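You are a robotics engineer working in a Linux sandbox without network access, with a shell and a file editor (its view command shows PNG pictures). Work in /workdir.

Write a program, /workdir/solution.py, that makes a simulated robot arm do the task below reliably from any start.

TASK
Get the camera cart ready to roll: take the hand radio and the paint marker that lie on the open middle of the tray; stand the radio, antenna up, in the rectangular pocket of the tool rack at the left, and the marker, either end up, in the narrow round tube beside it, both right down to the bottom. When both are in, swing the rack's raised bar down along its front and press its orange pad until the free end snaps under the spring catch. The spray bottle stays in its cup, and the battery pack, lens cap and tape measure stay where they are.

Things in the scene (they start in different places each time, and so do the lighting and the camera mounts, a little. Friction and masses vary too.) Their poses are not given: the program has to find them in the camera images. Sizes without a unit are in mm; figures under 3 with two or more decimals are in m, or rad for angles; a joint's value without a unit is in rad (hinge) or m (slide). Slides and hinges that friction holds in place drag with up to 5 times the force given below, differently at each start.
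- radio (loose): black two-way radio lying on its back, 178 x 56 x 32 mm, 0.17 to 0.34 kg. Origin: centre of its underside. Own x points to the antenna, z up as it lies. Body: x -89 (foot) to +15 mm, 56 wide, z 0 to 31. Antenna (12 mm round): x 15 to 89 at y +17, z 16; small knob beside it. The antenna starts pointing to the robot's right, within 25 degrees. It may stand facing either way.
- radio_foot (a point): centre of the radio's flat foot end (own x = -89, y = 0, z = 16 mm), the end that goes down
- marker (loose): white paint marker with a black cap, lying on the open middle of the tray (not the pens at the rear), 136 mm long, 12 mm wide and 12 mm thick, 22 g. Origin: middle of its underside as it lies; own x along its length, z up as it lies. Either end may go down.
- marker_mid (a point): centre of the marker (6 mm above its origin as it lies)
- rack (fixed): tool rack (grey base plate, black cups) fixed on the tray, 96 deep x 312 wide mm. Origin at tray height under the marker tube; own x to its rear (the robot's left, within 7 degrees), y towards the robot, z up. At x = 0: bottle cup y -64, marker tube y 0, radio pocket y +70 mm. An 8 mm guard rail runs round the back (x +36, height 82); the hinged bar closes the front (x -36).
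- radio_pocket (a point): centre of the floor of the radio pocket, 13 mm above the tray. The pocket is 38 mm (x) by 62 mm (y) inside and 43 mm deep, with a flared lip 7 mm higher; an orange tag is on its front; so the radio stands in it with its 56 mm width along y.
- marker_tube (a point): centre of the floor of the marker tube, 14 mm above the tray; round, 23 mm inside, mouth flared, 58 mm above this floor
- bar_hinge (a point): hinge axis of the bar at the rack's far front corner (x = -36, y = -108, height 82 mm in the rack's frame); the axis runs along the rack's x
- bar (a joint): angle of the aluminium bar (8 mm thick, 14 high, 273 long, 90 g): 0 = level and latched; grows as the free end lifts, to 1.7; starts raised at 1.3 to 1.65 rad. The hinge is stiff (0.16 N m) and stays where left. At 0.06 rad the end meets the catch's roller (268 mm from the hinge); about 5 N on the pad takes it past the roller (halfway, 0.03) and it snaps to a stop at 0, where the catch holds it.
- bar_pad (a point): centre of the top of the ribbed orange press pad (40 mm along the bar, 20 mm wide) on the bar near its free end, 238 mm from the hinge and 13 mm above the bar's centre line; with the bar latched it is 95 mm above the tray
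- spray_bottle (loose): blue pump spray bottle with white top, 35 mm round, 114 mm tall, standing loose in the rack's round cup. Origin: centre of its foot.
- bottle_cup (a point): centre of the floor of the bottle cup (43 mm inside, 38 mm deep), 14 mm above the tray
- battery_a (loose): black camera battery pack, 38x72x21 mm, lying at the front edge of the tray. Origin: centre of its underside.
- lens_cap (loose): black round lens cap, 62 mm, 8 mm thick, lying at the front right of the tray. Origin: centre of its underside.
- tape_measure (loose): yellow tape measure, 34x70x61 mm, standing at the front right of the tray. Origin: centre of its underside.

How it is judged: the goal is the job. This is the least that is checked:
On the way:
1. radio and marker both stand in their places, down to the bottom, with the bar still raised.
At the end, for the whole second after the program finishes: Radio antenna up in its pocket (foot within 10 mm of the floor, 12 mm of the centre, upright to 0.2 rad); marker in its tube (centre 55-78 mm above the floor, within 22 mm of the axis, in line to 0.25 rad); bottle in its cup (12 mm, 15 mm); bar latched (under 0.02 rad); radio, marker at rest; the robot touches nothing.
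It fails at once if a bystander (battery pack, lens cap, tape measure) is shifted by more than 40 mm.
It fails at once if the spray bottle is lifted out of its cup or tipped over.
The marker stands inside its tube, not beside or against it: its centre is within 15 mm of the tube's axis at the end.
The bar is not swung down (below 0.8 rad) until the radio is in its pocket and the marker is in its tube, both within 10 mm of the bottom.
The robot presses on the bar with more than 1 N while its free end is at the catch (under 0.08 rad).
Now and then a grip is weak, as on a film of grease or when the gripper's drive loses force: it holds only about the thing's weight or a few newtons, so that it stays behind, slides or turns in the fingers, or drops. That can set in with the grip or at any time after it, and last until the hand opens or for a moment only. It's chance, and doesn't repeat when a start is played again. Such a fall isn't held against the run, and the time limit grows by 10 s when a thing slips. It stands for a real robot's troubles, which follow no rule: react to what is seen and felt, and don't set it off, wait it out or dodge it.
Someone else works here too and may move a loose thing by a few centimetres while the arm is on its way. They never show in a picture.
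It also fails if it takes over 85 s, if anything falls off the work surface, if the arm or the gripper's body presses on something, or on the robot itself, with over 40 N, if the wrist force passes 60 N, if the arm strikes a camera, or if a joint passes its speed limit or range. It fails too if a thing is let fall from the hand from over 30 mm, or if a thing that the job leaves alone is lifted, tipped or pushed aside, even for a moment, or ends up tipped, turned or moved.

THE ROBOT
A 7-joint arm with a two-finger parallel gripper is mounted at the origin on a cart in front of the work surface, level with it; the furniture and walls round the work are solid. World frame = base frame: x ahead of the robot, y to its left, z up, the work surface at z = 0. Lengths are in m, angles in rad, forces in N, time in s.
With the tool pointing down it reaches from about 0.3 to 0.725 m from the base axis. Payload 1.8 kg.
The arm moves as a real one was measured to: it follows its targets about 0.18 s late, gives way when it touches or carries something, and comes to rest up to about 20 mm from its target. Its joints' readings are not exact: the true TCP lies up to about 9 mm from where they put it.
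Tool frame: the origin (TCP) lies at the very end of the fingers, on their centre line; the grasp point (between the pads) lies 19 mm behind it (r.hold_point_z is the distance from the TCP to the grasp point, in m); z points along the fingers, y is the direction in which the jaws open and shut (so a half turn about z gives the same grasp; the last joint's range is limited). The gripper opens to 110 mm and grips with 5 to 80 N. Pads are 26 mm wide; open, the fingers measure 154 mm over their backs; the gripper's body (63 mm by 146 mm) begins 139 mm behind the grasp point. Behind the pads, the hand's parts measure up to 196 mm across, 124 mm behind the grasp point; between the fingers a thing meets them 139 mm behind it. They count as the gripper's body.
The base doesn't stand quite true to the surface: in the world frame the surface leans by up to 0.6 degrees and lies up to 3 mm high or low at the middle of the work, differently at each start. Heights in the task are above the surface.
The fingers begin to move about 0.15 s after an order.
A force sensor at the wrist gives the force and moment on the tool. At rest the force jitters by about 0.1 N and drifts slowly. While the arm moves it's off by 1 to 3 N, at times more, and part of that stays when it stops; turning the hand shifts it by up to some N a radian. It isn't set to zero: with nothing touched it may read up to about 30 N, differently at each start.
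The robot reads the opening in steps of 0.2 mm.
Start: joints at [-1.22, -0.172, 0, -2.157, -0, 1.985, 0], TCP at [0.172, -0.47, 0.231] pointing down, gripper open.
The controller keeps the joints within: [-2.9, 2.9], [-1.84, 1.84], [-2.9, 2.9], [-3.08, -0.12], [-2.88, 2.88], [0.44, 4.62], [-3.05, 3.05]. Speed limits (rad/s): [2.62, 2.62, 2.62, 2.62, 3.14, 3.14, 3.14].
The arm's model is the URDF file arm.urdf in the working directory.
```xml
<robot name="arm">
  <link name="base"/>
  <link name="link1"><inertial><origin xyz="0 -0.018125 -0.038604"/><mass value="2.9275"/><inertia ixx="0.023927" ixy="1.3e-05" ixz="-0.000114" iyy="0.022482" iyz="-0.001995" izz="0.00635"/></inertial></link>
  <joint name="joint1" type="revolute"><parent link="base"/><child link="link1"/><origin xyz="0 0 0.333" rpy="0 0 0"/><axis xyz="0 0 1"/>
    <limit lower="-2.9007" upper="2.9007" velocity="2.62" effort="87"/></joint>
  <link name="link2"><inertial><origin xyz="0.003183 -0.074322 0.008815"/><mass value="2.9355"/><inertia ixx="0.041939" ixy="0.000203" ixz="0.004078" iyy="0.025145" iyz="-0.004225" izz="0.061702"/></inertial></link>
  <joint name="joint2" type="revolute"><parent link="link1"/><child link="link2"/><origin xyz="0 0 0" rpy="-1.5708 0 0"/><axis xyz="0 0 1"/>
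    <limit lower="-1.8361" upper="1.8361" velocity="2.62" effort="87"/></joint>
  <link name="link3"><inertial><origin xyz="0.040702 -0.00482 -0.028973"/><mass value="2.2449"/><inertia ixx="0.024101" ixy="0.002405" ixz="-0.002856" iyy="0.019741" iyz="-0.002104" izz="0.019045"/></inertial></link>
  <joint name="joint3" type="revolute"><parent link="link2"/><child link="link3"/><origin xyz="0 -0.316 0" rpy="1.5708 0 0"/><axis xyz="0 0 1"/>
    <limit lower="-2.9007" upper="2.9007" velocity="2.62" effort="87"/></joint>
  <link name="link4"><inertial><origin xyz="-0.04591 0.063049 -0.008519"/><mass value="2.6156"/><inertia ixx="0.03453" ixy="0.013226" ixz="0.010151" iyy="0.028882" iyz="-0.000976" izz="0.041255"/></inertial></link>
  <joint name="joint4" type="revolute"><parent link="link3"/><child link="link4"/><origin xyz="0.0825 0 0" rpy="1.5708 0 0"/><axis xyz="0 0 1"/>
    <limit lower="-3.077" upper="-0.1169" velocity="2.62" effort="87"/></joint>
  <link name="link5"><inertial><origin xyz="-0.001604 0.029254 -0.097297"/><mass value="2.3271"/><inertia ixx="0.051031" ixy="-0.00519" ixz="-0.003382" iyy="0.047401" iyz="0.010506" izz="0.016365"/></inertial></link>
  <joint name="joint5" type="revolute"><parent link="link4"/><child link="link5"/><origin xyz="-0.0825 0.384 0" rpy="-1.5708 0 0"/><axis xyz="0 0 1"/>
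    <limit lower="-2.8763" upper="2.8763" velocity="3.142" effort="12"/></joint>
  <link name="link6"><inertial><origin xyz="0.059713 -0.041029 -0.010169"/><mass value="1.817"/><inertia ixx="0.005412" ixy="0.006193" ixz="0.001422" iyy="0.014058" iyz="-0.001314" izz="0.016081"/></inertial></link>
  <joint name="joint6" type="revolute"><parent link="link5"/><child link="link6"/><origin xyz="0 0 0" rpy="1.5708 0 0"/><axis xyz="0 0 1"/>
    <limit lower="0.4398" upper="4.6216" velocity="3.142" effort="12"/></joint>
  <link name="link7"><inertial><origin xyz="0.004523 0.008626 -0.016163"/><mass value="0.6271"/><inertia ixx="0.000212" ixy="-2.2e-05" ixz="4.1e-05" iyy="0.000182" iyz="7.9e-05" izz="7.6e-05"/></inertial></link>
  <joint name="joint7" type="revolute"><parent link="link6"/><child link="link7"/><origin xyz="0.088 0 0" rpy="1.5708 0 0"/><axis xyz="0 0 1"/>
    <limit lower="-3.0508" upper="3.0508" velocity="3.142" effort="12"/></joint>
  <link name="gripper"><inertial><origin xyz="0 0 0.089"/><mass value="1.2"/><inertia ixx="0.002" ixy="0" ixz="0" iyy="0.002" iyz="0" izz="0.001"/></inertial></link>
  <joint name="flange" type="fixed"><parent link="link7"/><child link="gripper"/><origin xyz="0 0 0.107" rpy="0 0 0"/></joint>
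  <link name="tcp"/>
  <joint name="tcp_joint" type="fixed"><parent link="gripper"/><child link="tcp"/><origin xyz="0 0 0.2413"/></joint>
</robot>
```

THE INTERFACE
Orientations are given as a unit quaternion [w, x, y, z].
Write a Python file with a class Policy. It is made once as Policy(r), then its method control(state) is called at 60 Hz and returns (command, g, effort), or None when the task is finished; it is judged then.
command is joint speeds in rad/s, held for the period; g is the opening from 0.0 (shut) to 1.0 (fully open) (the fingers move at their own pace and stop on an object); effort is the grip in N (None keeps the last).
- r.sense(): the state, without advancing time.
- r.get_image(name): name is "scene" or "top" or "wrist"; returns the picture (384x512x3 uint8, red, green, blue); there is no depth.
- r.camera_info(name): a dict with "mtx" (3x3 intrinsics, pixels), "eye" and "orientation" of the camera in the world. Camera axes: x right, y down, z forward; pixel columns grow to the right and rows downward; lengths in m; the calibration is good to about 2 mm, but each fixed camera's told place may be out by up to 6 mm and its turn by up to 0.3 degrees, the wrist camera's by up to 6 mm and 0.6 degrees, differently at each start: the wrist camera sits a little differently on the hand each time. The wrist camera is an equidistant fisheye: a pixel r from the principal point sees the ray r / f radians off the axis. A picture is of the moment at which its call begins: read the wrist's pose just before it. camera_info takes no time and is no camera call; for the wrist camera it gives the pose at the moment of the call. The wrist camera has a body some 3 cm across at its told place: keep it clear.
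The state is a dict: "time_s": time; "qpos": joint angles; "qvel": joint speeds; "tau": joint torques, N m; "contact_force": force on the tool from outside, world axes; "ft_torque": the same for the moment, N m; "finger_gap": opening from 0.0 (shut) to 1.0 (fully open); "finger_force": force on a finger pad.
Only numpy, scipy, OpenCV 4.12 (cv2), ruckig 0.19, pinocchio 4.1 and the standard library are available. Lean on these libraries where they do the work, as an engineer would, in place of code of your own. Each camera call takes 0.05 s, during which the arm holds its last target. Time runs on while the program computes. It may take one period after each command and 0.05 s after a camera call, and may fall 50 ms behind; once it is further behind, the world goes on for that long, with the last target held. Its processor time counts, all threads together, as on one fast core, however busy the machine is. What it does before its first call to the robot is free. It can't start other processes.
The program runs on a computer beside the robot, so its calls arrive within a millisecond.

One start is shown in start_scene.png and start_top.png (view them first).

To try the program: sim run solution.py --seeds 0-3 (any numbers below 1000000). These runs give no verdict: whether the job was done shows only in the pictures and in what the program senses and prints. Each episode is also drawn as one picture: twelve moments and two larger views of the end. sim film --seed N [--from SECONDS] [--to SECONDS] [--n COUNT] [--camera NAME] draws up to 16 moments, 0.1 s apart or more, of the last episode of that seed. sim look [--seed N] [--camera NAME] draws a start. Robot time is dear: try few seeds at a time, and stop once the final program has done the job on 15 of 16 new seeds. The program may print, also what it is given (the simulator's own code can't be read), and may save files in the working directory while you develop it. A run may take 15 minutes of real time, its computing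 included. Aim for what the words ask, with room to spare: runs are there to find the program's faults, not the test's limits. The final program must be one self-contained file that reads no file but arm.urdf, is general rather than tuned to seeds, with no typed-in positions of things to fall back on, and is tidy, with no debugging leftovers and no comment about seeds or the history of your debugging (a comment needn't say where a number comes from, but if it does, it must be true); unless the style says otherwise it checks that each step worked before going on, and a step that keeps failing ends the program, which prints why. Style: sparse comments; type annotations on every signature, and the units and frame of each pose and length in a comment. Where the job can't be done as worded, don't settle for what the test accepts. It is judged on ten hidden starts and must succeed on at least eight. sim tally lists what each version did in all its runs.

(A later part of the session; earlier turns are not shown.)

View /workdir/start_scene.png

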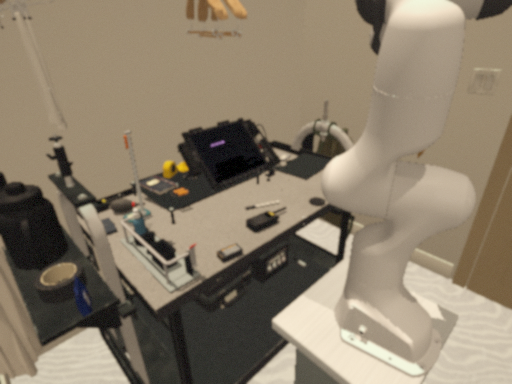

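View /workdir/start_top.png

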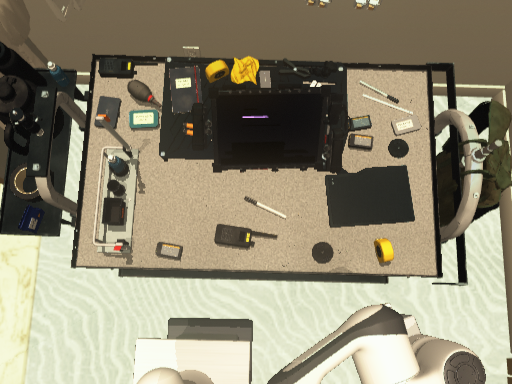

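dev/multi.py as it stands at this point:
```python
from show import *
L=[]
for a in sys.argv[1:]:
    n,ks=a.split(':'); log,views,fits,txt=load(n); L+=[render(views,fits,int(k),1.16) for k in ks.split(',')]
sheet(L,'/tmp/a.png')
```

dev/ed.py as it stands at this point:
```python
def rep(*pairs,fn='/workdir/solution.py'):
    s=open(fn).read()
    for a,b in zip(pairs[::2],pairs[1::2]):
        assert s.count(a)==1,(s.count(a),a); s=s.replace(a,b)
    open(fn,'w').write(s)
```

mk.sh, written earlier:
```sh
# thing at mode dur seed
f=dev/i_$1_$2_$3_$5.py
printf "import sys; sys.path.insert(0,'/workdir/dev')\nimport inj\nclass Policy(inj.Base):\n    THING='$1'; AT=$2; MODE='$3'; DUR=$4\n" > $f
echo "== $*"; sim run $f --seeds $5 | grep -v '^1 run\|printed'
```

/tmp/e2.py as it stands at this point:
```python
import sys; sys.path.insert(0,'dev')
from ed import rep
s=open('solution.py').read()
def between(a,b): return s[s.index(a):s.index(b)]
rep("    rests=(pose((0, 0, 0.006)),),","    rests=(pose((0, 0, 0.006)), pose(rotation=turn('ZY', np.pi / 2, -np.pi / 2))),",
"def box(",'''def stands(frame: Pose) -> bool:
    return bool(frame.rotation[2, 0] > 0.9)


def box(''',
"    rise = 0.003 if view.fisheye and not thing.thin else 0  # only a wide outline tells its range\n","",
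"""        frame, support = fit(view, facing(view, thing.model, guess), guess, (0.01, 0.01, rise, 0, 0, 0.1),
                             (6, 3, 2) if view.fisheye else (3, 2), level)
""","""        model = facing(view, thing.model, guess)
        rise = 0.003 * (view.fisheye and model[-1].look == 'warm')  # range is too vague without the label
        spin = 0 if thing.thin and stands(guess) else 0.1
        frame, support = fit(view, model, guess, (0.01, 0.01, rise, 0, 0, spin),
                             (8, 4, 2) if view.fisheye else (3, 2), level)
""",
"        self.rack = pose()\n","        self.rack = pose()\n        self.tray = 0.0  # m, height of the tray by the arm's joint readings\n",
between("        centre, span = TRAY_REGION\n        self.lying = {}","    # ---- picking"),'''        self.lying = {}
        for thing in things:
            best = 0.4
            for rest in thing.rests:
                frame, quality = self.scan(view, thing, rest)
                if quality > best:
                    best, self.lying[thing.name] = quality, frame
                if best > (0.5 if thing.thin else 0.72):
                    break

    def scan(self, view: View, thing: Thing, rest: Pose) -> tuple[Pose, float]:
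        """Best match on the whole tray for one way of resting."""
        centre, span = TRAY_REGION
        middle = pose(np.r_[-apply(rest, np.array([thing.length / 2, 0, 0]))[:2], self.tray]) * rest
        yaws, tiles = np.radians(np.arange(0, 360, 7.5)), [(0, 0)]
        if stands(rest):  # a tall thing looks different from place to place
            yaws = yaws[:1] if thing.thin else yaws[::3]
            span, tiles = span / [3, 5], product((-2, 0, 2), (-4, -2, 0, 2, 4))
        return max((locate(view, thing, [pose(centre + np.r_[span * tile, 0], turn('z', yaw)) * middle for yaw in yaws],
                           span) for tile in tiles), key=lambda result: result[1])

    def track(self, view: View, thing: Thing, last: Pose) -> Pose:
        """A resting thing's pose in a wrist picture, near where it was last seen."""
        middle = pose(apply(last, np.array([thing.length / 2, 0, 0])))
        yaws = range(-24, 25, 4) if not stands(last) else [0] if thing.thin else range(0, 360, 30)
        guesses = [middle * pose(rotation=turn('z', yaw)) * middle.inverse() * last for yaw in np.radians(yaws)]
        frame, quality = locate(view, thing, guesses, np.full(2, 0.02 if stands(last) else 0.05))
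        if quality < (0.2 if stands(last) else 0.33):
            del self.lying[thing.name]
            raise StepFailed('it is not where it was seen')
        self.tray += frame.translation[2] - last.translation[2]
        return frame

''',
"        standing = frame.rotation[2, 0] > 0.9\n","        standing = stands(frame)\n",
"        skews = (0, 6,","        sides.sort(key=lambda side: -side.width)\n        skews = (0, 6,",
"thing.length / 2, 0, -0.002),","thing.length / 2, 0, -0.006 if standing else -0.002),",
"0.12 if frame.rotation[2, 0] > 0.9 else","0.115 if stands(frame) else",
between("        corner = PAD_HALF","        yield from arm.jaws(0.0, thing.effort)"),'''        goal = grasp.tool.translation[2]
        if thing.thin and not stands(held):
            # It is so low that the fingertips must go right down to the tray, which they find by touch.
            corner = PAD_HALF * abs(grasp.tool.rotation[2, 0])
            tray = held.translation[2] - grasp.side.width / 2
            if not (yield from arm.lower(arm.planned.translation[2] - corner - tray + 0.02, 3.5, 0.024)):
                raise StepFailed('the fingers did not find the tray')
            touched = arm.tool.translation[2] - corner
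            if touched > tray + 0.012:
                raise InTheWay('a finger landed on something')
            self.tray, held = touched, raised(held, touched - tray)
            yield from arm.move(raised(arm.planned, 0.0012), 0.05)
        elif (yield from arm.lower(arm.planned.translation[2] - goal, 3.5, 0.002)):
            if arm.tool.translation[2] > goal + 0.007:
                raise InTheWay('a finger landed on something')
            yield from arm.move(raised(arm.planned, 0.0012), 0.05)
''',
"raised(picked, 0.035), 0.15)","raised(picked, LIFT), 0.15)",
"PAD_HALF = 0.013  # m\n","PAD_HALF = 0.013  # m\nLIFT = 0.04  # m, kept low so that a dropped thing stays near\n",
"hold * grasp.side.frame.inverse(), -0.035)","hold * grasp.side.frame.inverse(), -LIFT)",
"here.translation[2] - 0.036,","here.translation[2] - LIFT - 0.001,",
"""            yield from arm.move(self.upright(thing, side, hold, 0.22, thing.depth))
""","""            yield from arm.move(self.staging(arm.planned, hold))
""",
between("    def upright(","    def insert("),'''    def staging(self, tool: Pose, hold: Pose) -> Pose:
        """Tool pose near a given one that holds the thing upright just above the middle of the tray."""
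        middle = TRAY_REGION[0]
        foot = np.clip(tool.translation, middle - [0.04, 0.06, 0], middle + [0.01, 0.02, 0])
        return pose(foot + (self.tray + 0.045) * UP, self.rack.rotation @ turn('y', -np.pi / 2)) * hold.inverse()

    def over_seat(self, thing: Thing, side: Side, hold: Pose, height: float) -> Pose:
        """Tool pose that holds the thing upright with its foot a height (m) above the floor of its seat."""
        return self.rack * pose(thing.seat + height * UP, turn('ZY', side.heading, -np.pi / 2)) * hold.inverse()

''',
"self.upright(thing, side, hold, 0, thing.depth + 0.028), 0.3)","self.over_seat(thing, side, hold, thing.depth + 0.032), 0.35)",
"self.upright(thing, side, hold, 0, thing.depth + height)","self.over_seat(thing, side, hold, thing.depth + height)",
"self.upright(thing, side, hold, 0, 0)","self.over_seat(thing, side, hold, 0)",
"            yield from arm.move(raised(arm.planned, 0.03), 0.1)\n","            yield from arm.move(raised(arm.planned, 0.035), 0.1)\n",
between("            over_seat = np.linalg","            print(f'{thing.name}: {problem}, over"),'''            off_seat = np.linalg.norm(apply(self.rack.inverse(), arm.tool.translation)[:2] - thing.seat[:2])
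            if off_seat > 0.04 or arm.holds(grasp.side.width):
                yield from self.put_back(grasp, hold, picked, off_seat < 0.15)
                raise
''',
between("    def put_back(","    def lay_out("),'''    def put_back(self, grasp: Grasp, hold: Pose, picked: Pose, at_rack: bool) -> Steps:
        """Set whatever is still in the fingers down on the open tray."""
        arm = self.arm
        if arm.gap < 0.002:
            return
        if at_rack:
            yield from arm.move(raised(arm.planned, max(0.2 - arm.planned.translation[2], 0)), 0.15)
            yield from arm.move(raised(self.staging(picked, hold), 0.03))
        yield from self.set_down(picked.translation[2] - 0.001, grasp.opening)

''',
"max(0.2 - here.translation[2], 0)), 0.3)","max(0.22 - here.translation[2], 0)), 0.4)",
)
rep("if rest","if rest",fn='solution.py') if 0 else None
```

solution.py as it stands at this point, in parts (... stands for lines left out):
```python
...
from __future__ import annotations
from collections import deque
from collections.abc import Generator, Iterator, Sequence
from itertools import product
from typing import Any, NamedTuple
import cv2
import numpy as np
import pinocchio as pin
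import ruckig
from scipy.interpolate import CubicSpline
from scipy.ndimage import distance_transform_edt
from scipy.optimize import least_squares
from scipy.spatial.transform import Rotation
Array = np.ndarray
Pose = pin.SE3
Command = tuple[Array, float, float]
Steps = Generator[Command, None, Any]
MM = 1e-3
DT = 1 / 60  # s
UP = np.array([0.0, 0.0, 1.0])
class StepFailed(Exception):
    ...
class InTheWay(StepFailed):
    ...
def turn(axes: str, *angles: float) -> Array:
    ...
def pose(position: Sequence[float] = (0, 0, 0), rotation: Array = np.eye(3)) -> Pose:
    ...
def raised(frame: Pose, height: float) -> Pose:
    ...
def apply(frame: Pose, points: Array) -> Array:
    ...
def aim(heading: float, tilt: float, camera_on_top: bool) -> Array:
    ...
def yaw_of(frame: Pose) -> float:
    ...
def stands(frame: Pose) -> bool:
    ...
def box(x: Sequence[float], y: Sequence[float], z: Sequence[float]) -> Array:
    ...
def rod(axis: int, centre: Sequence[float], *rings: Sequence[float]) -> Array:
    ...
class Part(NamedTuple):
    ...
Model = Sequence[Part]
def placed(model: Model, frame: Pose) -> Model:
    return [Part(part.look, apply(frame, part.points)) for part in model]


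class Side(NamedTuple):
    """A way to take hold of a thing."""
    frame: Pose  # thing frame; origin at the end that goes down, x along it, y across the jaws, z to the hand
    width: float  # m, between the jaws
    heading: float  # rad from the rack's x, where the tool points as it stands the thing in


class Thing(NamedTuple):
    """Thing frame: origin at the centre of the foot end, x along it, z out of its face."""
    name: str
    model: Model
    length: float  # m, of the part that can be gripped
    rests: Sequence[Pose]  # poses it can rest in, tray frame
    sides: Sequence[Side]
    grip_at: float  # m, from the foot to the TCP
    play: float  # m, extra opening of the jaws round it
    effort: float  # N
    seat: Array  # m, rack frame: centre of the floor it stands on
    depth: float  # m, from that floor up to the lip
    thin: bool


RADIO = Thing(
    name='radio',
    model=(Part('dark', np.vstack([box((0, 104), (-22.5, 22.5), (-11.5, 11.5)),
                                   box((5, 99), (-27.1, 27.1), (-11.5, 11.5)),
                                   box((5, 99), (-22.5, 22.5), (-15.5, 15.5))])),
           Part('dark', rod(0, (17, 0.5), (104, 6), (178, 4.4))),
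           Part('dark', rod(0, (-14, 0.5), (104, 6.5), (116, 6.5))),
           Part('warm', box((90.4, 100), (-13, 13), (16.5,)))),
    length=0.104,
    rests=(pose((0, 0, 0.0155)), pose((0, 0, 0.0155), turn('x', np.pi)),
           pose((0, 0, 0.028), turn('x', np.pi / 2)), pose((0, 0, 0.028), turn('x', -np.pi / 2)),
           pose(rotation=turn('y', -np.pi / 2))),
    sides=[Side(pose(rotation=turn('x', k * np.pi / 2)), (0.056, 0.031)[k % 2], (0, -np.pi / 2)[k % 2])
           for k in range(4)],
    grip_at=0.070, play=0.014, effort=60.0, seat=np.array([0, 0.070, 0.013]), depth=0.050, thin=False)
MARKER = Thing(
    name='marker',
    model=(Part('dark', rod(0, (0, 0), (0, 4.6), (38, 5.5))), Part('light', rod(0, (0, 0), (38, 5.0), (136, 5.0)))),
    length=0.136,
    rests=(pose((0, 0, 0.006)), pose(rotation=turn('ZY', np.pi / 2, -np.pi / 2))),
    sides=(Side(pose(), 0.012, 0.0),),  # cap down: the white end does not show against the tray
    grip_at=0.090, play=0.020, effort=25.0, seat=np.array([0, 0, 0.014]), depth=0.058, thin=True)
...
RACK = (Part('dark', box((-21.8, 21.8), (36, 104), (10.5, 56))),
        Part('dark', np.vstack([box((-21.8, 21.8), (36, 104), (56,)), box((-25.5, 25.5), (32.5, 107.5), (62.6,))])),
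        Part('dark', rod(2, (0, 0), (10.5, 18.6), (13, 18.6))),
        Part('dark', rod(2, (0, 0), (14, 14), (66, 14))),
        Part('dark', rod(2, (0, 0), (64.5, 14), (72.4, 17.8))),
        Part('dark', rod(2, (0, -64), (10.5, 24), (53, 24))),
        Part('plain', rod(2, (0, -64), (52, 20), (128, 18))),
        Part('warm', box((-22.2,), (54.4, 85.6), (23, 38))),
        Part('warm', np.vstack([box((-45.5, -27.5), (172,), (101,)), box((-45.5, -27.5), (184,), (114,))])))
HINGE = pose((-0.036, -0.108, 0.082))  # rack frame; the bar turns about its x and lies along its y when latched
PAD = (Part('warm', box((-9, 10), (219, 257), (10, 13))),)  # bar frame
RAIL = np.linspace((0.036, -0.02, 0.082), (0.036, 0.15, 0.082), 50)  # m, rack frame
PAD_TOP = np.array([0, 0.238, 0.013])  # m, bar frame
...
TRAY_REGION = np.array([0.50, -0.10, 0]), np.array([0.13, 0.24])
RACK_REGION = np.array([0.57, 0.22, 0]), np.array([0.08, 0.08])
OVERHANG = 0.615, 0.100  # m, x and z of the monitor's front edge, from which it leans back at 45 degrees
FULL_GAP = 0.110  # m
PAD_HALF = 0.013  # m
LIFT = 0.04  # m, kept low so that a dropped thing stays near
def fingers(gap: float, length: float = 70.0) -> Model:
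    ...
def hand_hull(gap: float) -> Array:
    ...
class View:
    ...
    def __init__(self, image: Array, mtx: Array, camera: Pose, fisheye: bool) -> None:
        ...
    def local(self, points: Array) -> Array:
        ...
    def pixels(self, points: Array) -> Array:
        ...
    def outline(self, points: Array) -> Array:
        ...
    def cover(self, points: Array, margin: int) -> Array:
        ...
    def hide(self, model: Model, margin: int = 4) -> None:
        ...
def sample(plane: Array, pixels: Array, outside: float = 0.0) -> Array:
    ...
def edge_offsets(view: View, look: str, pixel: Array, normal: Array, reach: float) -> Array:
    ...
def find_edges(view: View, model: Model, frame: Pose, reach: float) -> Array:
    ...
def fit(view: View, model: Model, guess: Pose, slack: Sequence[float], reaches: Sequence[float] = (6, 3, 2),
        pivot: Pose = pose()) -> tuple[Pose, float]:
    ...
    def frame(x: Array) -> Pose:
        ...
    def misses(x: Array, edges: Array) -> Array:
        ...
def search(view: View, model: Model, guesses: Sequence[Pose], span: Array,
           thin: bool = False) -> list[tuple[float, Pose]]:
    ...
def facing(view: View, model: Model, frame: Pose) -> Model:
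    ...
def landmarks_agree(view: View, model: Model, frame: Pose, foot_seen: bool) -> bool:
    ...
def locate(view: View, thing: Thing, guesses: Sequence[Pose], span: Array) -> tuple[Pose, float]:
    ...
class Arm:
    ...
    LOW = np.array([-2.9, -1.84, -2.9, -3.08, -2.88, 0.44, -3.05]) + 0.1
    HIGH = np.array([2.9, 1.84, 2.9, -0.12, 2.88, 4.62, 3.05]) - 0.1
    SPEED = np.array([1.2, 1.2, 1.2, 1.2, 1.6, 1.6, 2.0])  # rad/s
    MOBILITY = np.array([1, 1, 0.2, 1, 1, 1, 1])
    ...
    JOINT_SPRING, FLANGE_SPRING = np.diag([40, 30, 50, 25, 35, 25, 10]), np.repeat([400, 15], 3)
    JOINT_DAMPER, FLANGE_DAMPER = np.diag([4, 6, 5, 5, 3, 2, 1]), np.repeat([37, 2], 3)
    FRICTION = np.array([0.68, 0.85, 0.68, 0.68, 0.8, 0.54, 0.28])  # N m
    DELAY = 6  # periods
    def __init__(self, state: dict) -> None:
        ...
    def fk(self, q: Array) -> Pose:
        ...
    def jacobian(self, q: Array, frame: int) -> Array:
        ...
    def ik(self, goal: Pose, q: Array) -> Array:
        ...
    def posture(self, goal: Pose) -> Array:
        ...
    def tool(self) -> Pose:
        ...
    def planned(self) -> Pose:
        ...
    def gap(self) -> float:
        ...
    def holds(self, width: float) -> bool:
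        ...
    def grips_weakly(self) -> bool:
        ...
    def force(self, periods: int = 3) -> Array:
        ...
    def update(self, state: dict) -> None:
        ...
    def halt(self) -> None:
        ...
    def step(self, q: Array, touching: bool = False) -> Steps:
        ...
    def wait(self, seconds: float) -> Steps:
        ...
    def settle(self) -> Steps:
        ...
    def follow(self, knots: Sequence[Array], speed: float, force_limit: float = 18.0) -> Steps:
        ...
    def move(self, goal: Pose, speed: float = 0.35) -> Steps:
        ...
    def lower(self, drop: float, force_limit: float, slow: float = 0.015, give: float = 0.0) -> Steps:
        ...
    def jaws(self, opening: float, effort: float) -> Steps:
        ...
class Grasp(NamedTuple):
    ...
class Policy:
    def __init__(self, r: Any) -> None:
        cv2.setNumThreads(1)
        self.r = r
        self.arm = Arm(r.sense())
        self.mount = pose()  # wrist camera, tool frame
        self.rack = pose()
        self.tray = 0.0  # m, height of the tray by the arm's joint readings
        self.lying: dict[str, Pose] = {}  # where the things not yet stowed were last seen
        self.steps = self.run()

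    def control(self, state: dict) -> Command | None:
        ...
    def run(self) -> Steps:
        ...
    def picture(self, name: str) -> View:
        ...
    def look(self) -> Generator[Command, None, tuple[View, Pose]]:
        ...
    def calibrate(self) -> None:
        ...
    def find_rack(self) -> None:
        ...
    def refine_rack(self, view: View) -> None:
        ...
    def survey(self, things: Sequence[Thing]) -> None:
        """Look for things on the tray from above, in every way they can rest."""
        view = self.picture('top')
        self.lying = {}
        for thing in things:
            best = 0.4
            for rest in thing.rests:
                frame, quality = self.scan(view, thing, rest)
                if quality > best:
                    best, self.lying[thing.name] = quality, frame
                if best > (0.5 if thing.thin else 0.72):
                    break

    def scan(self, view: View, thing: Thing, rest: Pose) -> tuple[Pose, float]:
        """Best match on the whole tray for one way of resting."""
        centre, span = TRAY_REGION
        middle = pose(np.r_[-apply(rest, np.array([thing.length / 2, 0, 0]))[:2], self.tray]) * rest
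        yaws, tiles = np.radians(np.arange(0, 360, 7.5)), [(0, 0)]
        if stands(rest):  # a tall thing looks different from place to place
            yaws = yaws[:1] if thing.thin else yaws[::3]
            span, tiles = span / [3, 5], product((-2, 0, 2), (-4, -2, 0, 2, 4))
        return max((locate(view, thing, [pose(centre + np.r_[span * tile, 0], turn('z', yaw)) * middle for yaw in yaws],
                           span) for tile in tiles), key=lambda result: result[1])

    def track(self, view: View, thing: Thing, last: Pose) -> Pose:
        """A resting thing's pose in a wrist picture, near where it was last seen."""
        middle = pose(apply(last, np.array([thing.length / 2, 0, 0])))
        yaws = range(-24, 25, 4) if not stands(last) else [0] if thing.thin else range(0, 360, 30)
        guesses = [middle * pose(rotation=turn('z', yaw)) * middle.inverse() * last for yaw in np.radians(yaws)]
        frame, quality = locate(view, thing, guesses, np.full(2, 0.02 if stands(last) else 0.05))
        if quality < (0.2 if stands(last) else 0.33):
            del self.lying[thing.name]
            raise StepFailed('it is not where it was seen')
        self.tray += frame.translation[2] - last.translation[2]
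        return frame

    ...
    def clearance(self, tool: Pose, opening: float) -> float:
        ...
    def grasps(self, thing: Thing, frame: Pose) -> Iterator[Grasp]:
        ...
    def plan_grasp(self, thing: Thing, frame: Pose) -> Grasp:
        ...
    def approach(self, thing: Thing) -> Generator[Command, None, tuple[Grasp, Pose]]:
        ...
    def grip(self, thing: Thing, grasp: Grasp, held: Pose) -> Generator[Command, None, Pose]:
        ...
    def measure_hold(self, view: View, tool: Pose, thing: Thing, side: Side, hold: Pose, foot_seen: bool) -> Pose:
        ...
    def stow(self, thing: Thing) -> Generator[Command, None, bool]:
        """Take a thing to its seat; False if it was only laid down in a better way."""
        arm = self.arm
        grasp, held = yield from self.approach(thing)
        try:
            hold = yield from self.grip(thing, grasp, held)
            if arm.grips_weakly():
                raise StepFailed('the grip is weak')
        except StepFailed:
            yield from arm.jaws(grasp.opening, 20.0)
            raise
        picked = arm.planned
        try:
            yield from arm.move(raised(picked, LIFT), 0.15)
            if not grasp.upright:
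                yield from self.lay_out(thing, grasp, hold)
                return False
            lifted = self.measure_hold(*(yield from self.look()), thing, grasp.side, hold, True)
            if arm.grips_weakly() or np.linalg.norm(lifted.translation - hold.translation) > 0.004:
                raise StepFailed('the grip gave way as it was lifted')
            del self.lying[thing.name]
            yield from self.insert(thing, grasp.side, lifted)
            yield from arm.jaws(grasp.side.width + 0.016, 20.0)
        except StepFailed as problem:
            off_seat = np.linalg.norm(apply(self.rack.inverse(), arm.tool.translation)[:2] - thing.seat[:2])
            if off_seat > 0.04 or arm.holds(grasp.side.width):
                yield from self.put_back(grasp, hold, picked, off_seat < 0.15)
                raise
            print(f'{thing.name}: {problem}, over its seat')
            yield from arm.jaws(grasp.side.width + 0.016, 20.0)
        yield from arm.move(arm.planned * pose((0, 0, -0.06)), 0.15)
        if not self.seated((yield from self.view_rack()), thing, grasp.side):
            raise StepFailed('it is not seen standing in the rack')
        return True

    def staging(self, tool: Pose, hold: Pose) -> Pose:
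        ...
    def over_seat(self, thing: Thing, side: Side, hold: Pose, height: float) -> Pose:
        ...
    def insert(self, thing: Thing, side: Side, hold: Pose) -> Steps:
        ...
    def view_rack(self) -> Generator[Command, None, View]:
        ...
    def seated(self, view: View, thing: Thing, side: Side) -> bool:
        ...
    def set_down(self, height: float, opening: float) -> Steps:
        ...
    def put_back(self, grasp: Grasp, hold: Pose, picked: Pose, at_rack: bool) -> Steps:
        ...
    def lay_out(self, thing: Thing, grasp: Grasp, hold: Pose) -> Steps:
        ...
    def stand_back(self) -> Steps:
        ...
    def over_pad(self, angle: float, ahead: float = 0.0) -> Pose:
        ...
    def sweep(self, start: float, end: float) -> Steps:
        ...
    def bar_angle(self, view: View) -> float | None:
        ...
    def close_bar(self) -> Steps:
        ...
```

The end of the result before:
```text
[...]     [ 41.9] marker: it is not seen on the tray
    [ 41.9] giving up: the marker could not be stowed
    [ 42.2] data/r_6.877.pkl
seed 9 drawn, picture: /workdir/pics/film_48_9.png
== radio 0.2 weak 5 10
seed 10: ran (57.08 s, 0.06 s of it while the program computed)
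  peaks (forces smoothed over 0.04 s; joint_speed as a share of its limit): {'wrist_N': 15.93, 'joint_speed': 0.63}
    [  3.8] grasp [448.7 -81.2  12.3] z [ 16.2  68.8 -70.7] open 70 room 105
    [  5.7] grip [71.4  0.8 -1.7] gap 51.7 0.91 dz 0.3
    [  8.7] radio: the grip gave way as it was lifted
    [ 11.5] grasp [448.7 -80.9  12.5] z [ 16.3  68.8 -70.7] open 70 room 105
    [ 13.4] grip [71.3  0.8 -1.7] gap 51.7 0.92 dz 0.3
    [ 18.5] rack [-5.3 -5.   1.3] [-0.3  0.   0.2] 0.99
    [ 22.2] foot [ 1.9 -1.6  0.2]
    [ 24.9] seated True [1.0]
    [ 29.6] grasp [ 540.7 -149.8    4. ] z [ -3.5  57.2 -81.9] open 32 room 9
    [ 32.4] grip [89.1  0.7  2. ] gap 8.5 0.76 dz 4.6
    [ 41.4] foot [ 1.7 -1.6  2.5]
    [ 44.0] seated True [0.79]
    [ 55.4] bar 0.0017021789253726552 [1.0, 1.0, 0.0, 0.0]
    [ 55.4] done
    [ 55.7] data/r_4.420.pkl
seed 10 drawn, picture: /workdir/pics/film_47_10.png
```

```bash
cd /workdir; sim film --seed 9 --from 32 --to 38 --n 12; python3 dev/multi.py 6.877:17,18,19
```

View /tmp/a.png

View /workdir/pics/film_48_9.png

```text
picture: /workdir/pics/part_3_9.png
```

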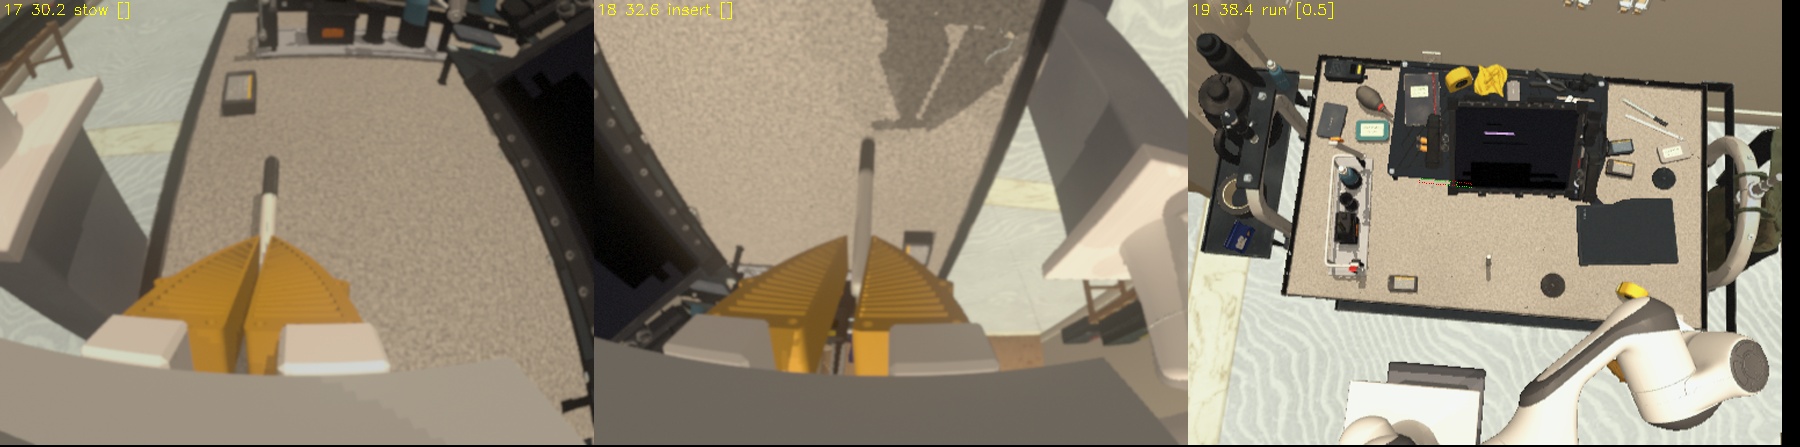

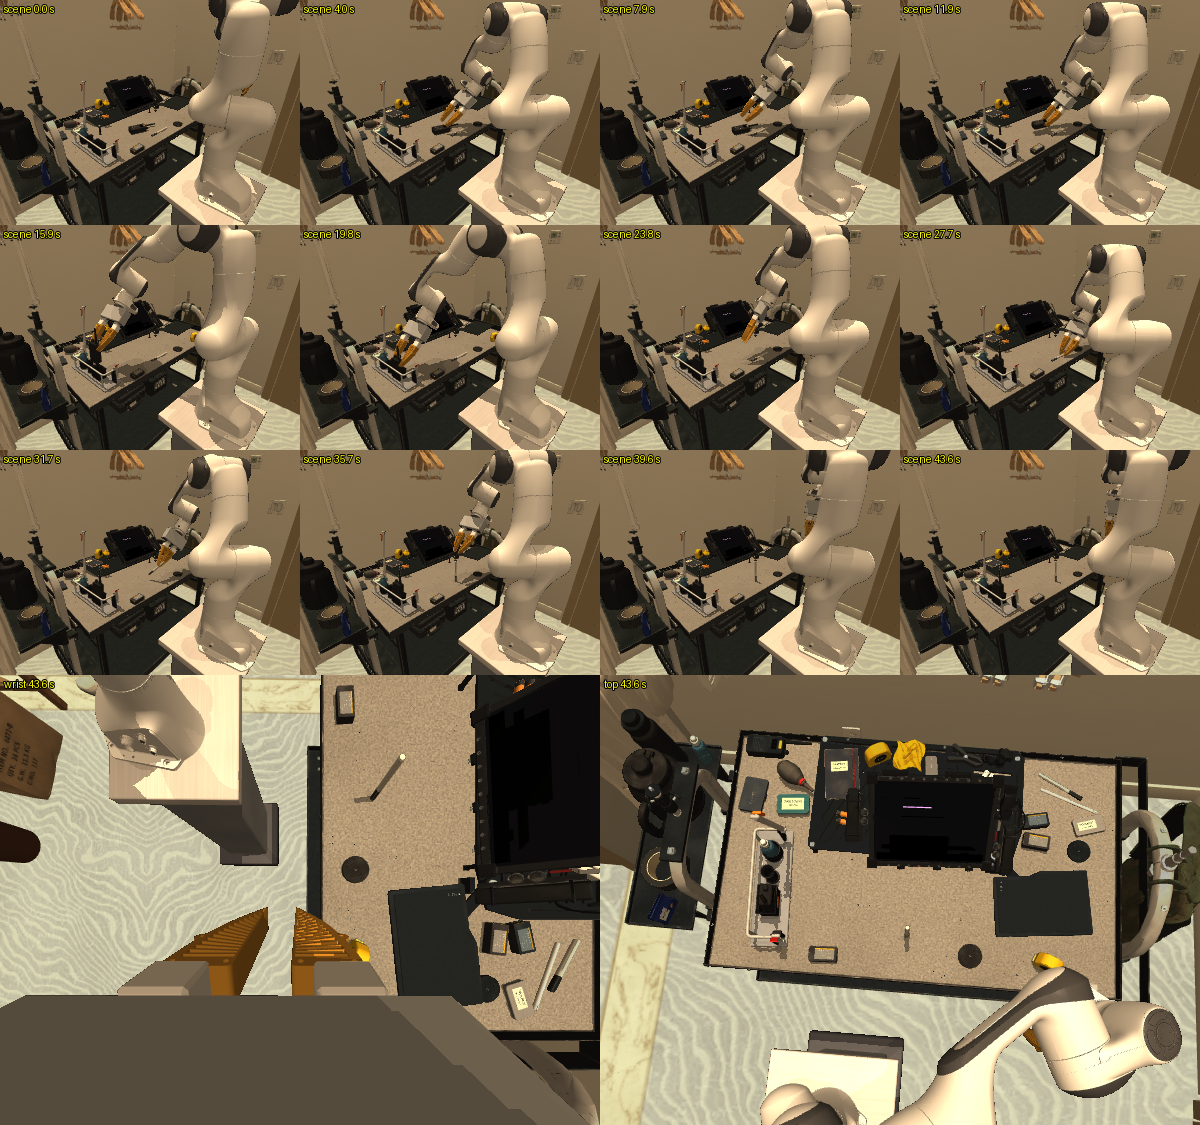

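```bash
cd /workdir; cat > /tmp/e3.py <<'E'
import sys; sys.path.insert(0,'dev')
from ed import rep
s=open('solution.py').read()
def between(a,b): return s[s.index(a):s.index(b)]
rep("    rests=(pose((0, 0, 0.006)), pose(rotation=turn('ZY', np.pi / 2, -np.pi / 2))),","    rests=(pose((0, 0, 0.006)),),",
between("        self.lying = {}\n        for thing","    def track("),'''        centre, span = TRAY_REGION
        # A thing left on end barely shows from above, so the wrist camera is to look for it where it was left.
        self.lying, self.left_on_end = self.left_on_end, {}
        for thing in things:
            best = 0.4
            for rest in thing.rests:
                middle = pose(np.r_[-apply(rest, np.array([thing.length / 2, 0, 0]))[:2], self.tray]) * rest
                guesses = [pose(centre, turn('z', yaw)) * middle for yaw in np.radians(np.arange(0, 360, 7.5))]
                frame, quality = locate(view, thing, guesses, span)
                if quality > best:
                    best, self.lying[thing.name] = quality, frame
                if best > 0.72:
                    break

''',
"        self.steps = self.run()","        self.left_on_end: dict[str, Pose] = {}\n        self.steps = self.run()",
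"""off_seat < 0.15)
""","""off_seat < 0.15)
                left = arm.planned * hold * grasp.side.frame.inverse()
                if stands(left):
                    self.left_on_end[thing.name] = raised(left, self.tray - left.translation[2])
""",
"0.02 if stands(last) else 0.05","0.03 if stands(last) else 0.05",
)
E
python3 /tmp/e3.py
(bash dev/mk.sh marker 3.0 drop .15 16 > /tmp/o1 & bash dev/mk.sh radio 3.0 drop .25 17 >/tmp/o2 & bash dev/mk.sh marker 3.2 drop .25 9 > /tmp/o3 & bash dev/mk.sh radio 1.3 weak 9 18 >/tmp/o4; wait); cat /tmp/o[1-4]
```

```text
== marker 3.0 drop .15 16
seed 16: ran (43.53 s, 0.17 s of it while the program computed)
  peaks (forces smoothed over 0.04 s; joint_speed as a share of its limit): {'wrist_N': 9.22, 'joint_speed': 0.63}; upsets: ['radio was moved 20 mm at 1.2 s']
    [  2.4] track radio [ 4.8 24.  -1.3] [ 0.  -0.  -0.5] [0.96, 0.9]
    [  3.8] grasp [ 458.7 -106.7   13.2] z [  3.9  70.6 -70.7] open 70 room 82
    [  5.7] grip [71.4  0.3 -1.7] gap 51.6 0.84 dz 0.3
    [ 10.9] rack [ 0.8 -7.4  0.7] [-0.2  0.4  0.1] 0.99
    [ 14.7] foot [ 2.3 -1.6  1. ]
    [ 17.3] seated True [0.97]
    [ 21.3] grasp [ 535.3 -158.5    4. ] z [ -5.2  57.1 -81.9] open 32 room 12
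    [ 23.9] grip [89.   0.8  1.9] gap 8.5 0.77 dz 5.7
    [ 29.7] marker: it has turned or slid in the fingers
    [ 36.1] marker: it is not where it was seen
    [ 39.1] marker: it is not seen on the tray
    [ 40.0] marker: it is not seen on the tray
    [ 41.0] marker: it is not seen on the tray
    [ 41.9] marker: it is not seen on the tray
    [ 41.9] giving up: the marker could not be stowed
    [ 42.2] data/r_7.554.pkl
seed 16 drawn, picture: /workdir/pics/film_52_16.png
== radio 3.0 drop .25 17
seed 17: ran (73.55 s, 0.42 s of it while the program computed)
  peaks (forces smoothed over 0.04 s; joint_speed as a share of its limit): {'wrist_N': 16.79, 'joint_speed': 0.64}
    [  3.8] grasp [ 448.9 -203.7    9.9] z [  7.   70.4 -70.7] open 70 room 95
    [  5.7] grip [71.4  0.9 -1.7] gap 51.7 0.85 dz 0.3
    [ 13.9] radio: it slipped out of the fingers
    [ 20.4] grasp [ 476.9 -251.7    9.9] z [ -0.4  70.7 -70.7] open 70 room 60
    [ 22.2] grip [71.5  0.7 -2. ] gap 51.7 0.83 dz 0.0
    [ 23.4] radio: its foot has slipped by 6 mm
    [ 23.4] hold [ 2.5 -0.6 -5.2] [-0.1 -6.   0.8] [0.86, 0.86, 0.88, 0.75, 0.74, 0.99, 0.76, 0.74, 0.98, 0.75, 0.79, 0.57, 0.58, 0.47, 0.39]
    [ 25.9] radio: the grip gave way as it was lifted
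    [ 28.7] grasp [ 475.1 -251.3    9.9] z [ -0.8  70.7 -70.7] open 70 room 61
    [ 30.6] grip [71.5  0.5 -2.1] gap 51.4 0.81 dz -0.1
    [ 35.9] rack [ -5.8 -11.5   2.6] [-1. -0. -0.] 0.99
    [ 39.6] foot [ 1.2 -0.6 -1.1]
    [ 42.2] seated True []
    [ 46.1] grasp [ 524.7 -112.     0.4] z [ 28.   64.9 -70.7] open 32 room 60
    [ 48.6] grip [87.4  1.5  3.6] gap 7.4 0.75 dz 7.4
    [ 57.6] foot [ 1.5 -0.2  1.2]
    [ 60.2] seated True [0.39]
    [ 71.9] bar 0.0016416761595953123 [1.0, 1.0, 0.0, 0.0]
    [ 71.9] done
    [ 72.2] data/r_17.296.pkl
seed 17 drawn, picture: /workdir/pics/film_51_17.png
== marker 3.2 drop .25 9
seed 9: ran (43.1 s)
  peaks (forces smoothed over 0.04 s; joint_speed as a share of its limit): {'wrist_N': 10.25, 'joint_speed': 0.63}; upsets: ['radio was moved 22 mm at 1.4 s']
    [  2.2] track radio [ 26.  -15.   -2.1] [ 0.  -0.  -0.2] [0.96, 1.0]
    [  3.6] grasp [ 518.7 -109.8   10.8] z [ 25.5  66.  -70.7] open 70 room 46
    [  5.6] grip [71.3  0.5 -1.8] gap 50.3 0.93 dz 0.2
    [ 10.7] rack [-7.4  3.4 -3.5] [-0.1  1.1 -0.3] 0.99
    [ 14.5] foot [ 2.4 -1.4  0.6]
    [ 17.1] seated True [1.0]
    [ 21.1] grasp [ 436.2 -189.     4. ] z [  1.3  70.7 -70.7] open 32 room 108
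    [ 24.0] grip [89.1  1.3  3.8] gap 7.2 0.75 dz 2.3
    [ 29.9] marker: it slipped out of the fingers
    [ 35.8] marker: it is not where it was seen
    [ 38.7] marker: it is not seen on the tray
    [ 39.6] marker: it is not seen on the tray
    [ 40.6] marker: it is not seen on the tray
    [ 41.5] marker: it is not seen on the tray
    [ 41.5] giving up: the marker could not be stowed
    [ 41.8] data/r_6.877.pkl
seed 9 drawn, picture: /workdir/pics/film_53_9.png
== radio 1.3 weak 9 18
seed 18: ran (48.78 s, 0.26 s of it while the program computed)
  peaks (forces smoothed over 0.04 s; joint_speed as a share of its limit): {'wrist_N': 17.16, 'joint_speed': 0.63}; upsets: ['radio was moved 35 mm at 1.3 s']
    [  2.3] track radio [-7.2 28.1 -5.4] [0.  0.  0.3] [1.0, 0.93]
    [  3.7] grasp [ 474.8 -173.9   12.1] z [  1.8  70.7 -70.7] open 70 room 64
    [  5.7] grip [71.2  0.4 -1.6] gap 51.6 0.76 dz 0.4
    [  9.3] radio: its foot has slipped by 4 mm
    [  9.3] hold [-0.1  0.2 -3.9] [ 0.  -3.1 -0.1] [0.7, 0.7, 0.7, 0.7, 0.59, 0.46, 0.38, 0.22, 0.46, 0.3, 0.31, 0.31, 0.3, 0.28, 0.31]
    [ 11.3] rack [-6.9 -6.6  2. ] [-1.7  0.1 -0.7] 0.97
    [ 15.0] foot [-1.6 -0.9  2.1]
    [ 17.6] seated True [0.93]
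    [ 21.6] grasp [ 534.2 -128.6    4. ] z [ 29.8  64.1 -70.7] open 32 room 53
    [ 24.2] grip [89.6  1.3  3.7] gap 8.5 0.77 dz 6.3
    [ 33.3] foot [ 2.6 -0.   2.5]
    [ 35.9] seated True [0.56]
    [ 47.1] bar 0.003993656210377051 [0.98, 0.98, 0.0, 0.0]
    [ 47.1] done
    [ 47.4] data/r_7.356.pkl
seed 18 drawn, picture: /workdir/pics/film_54_18.png
```

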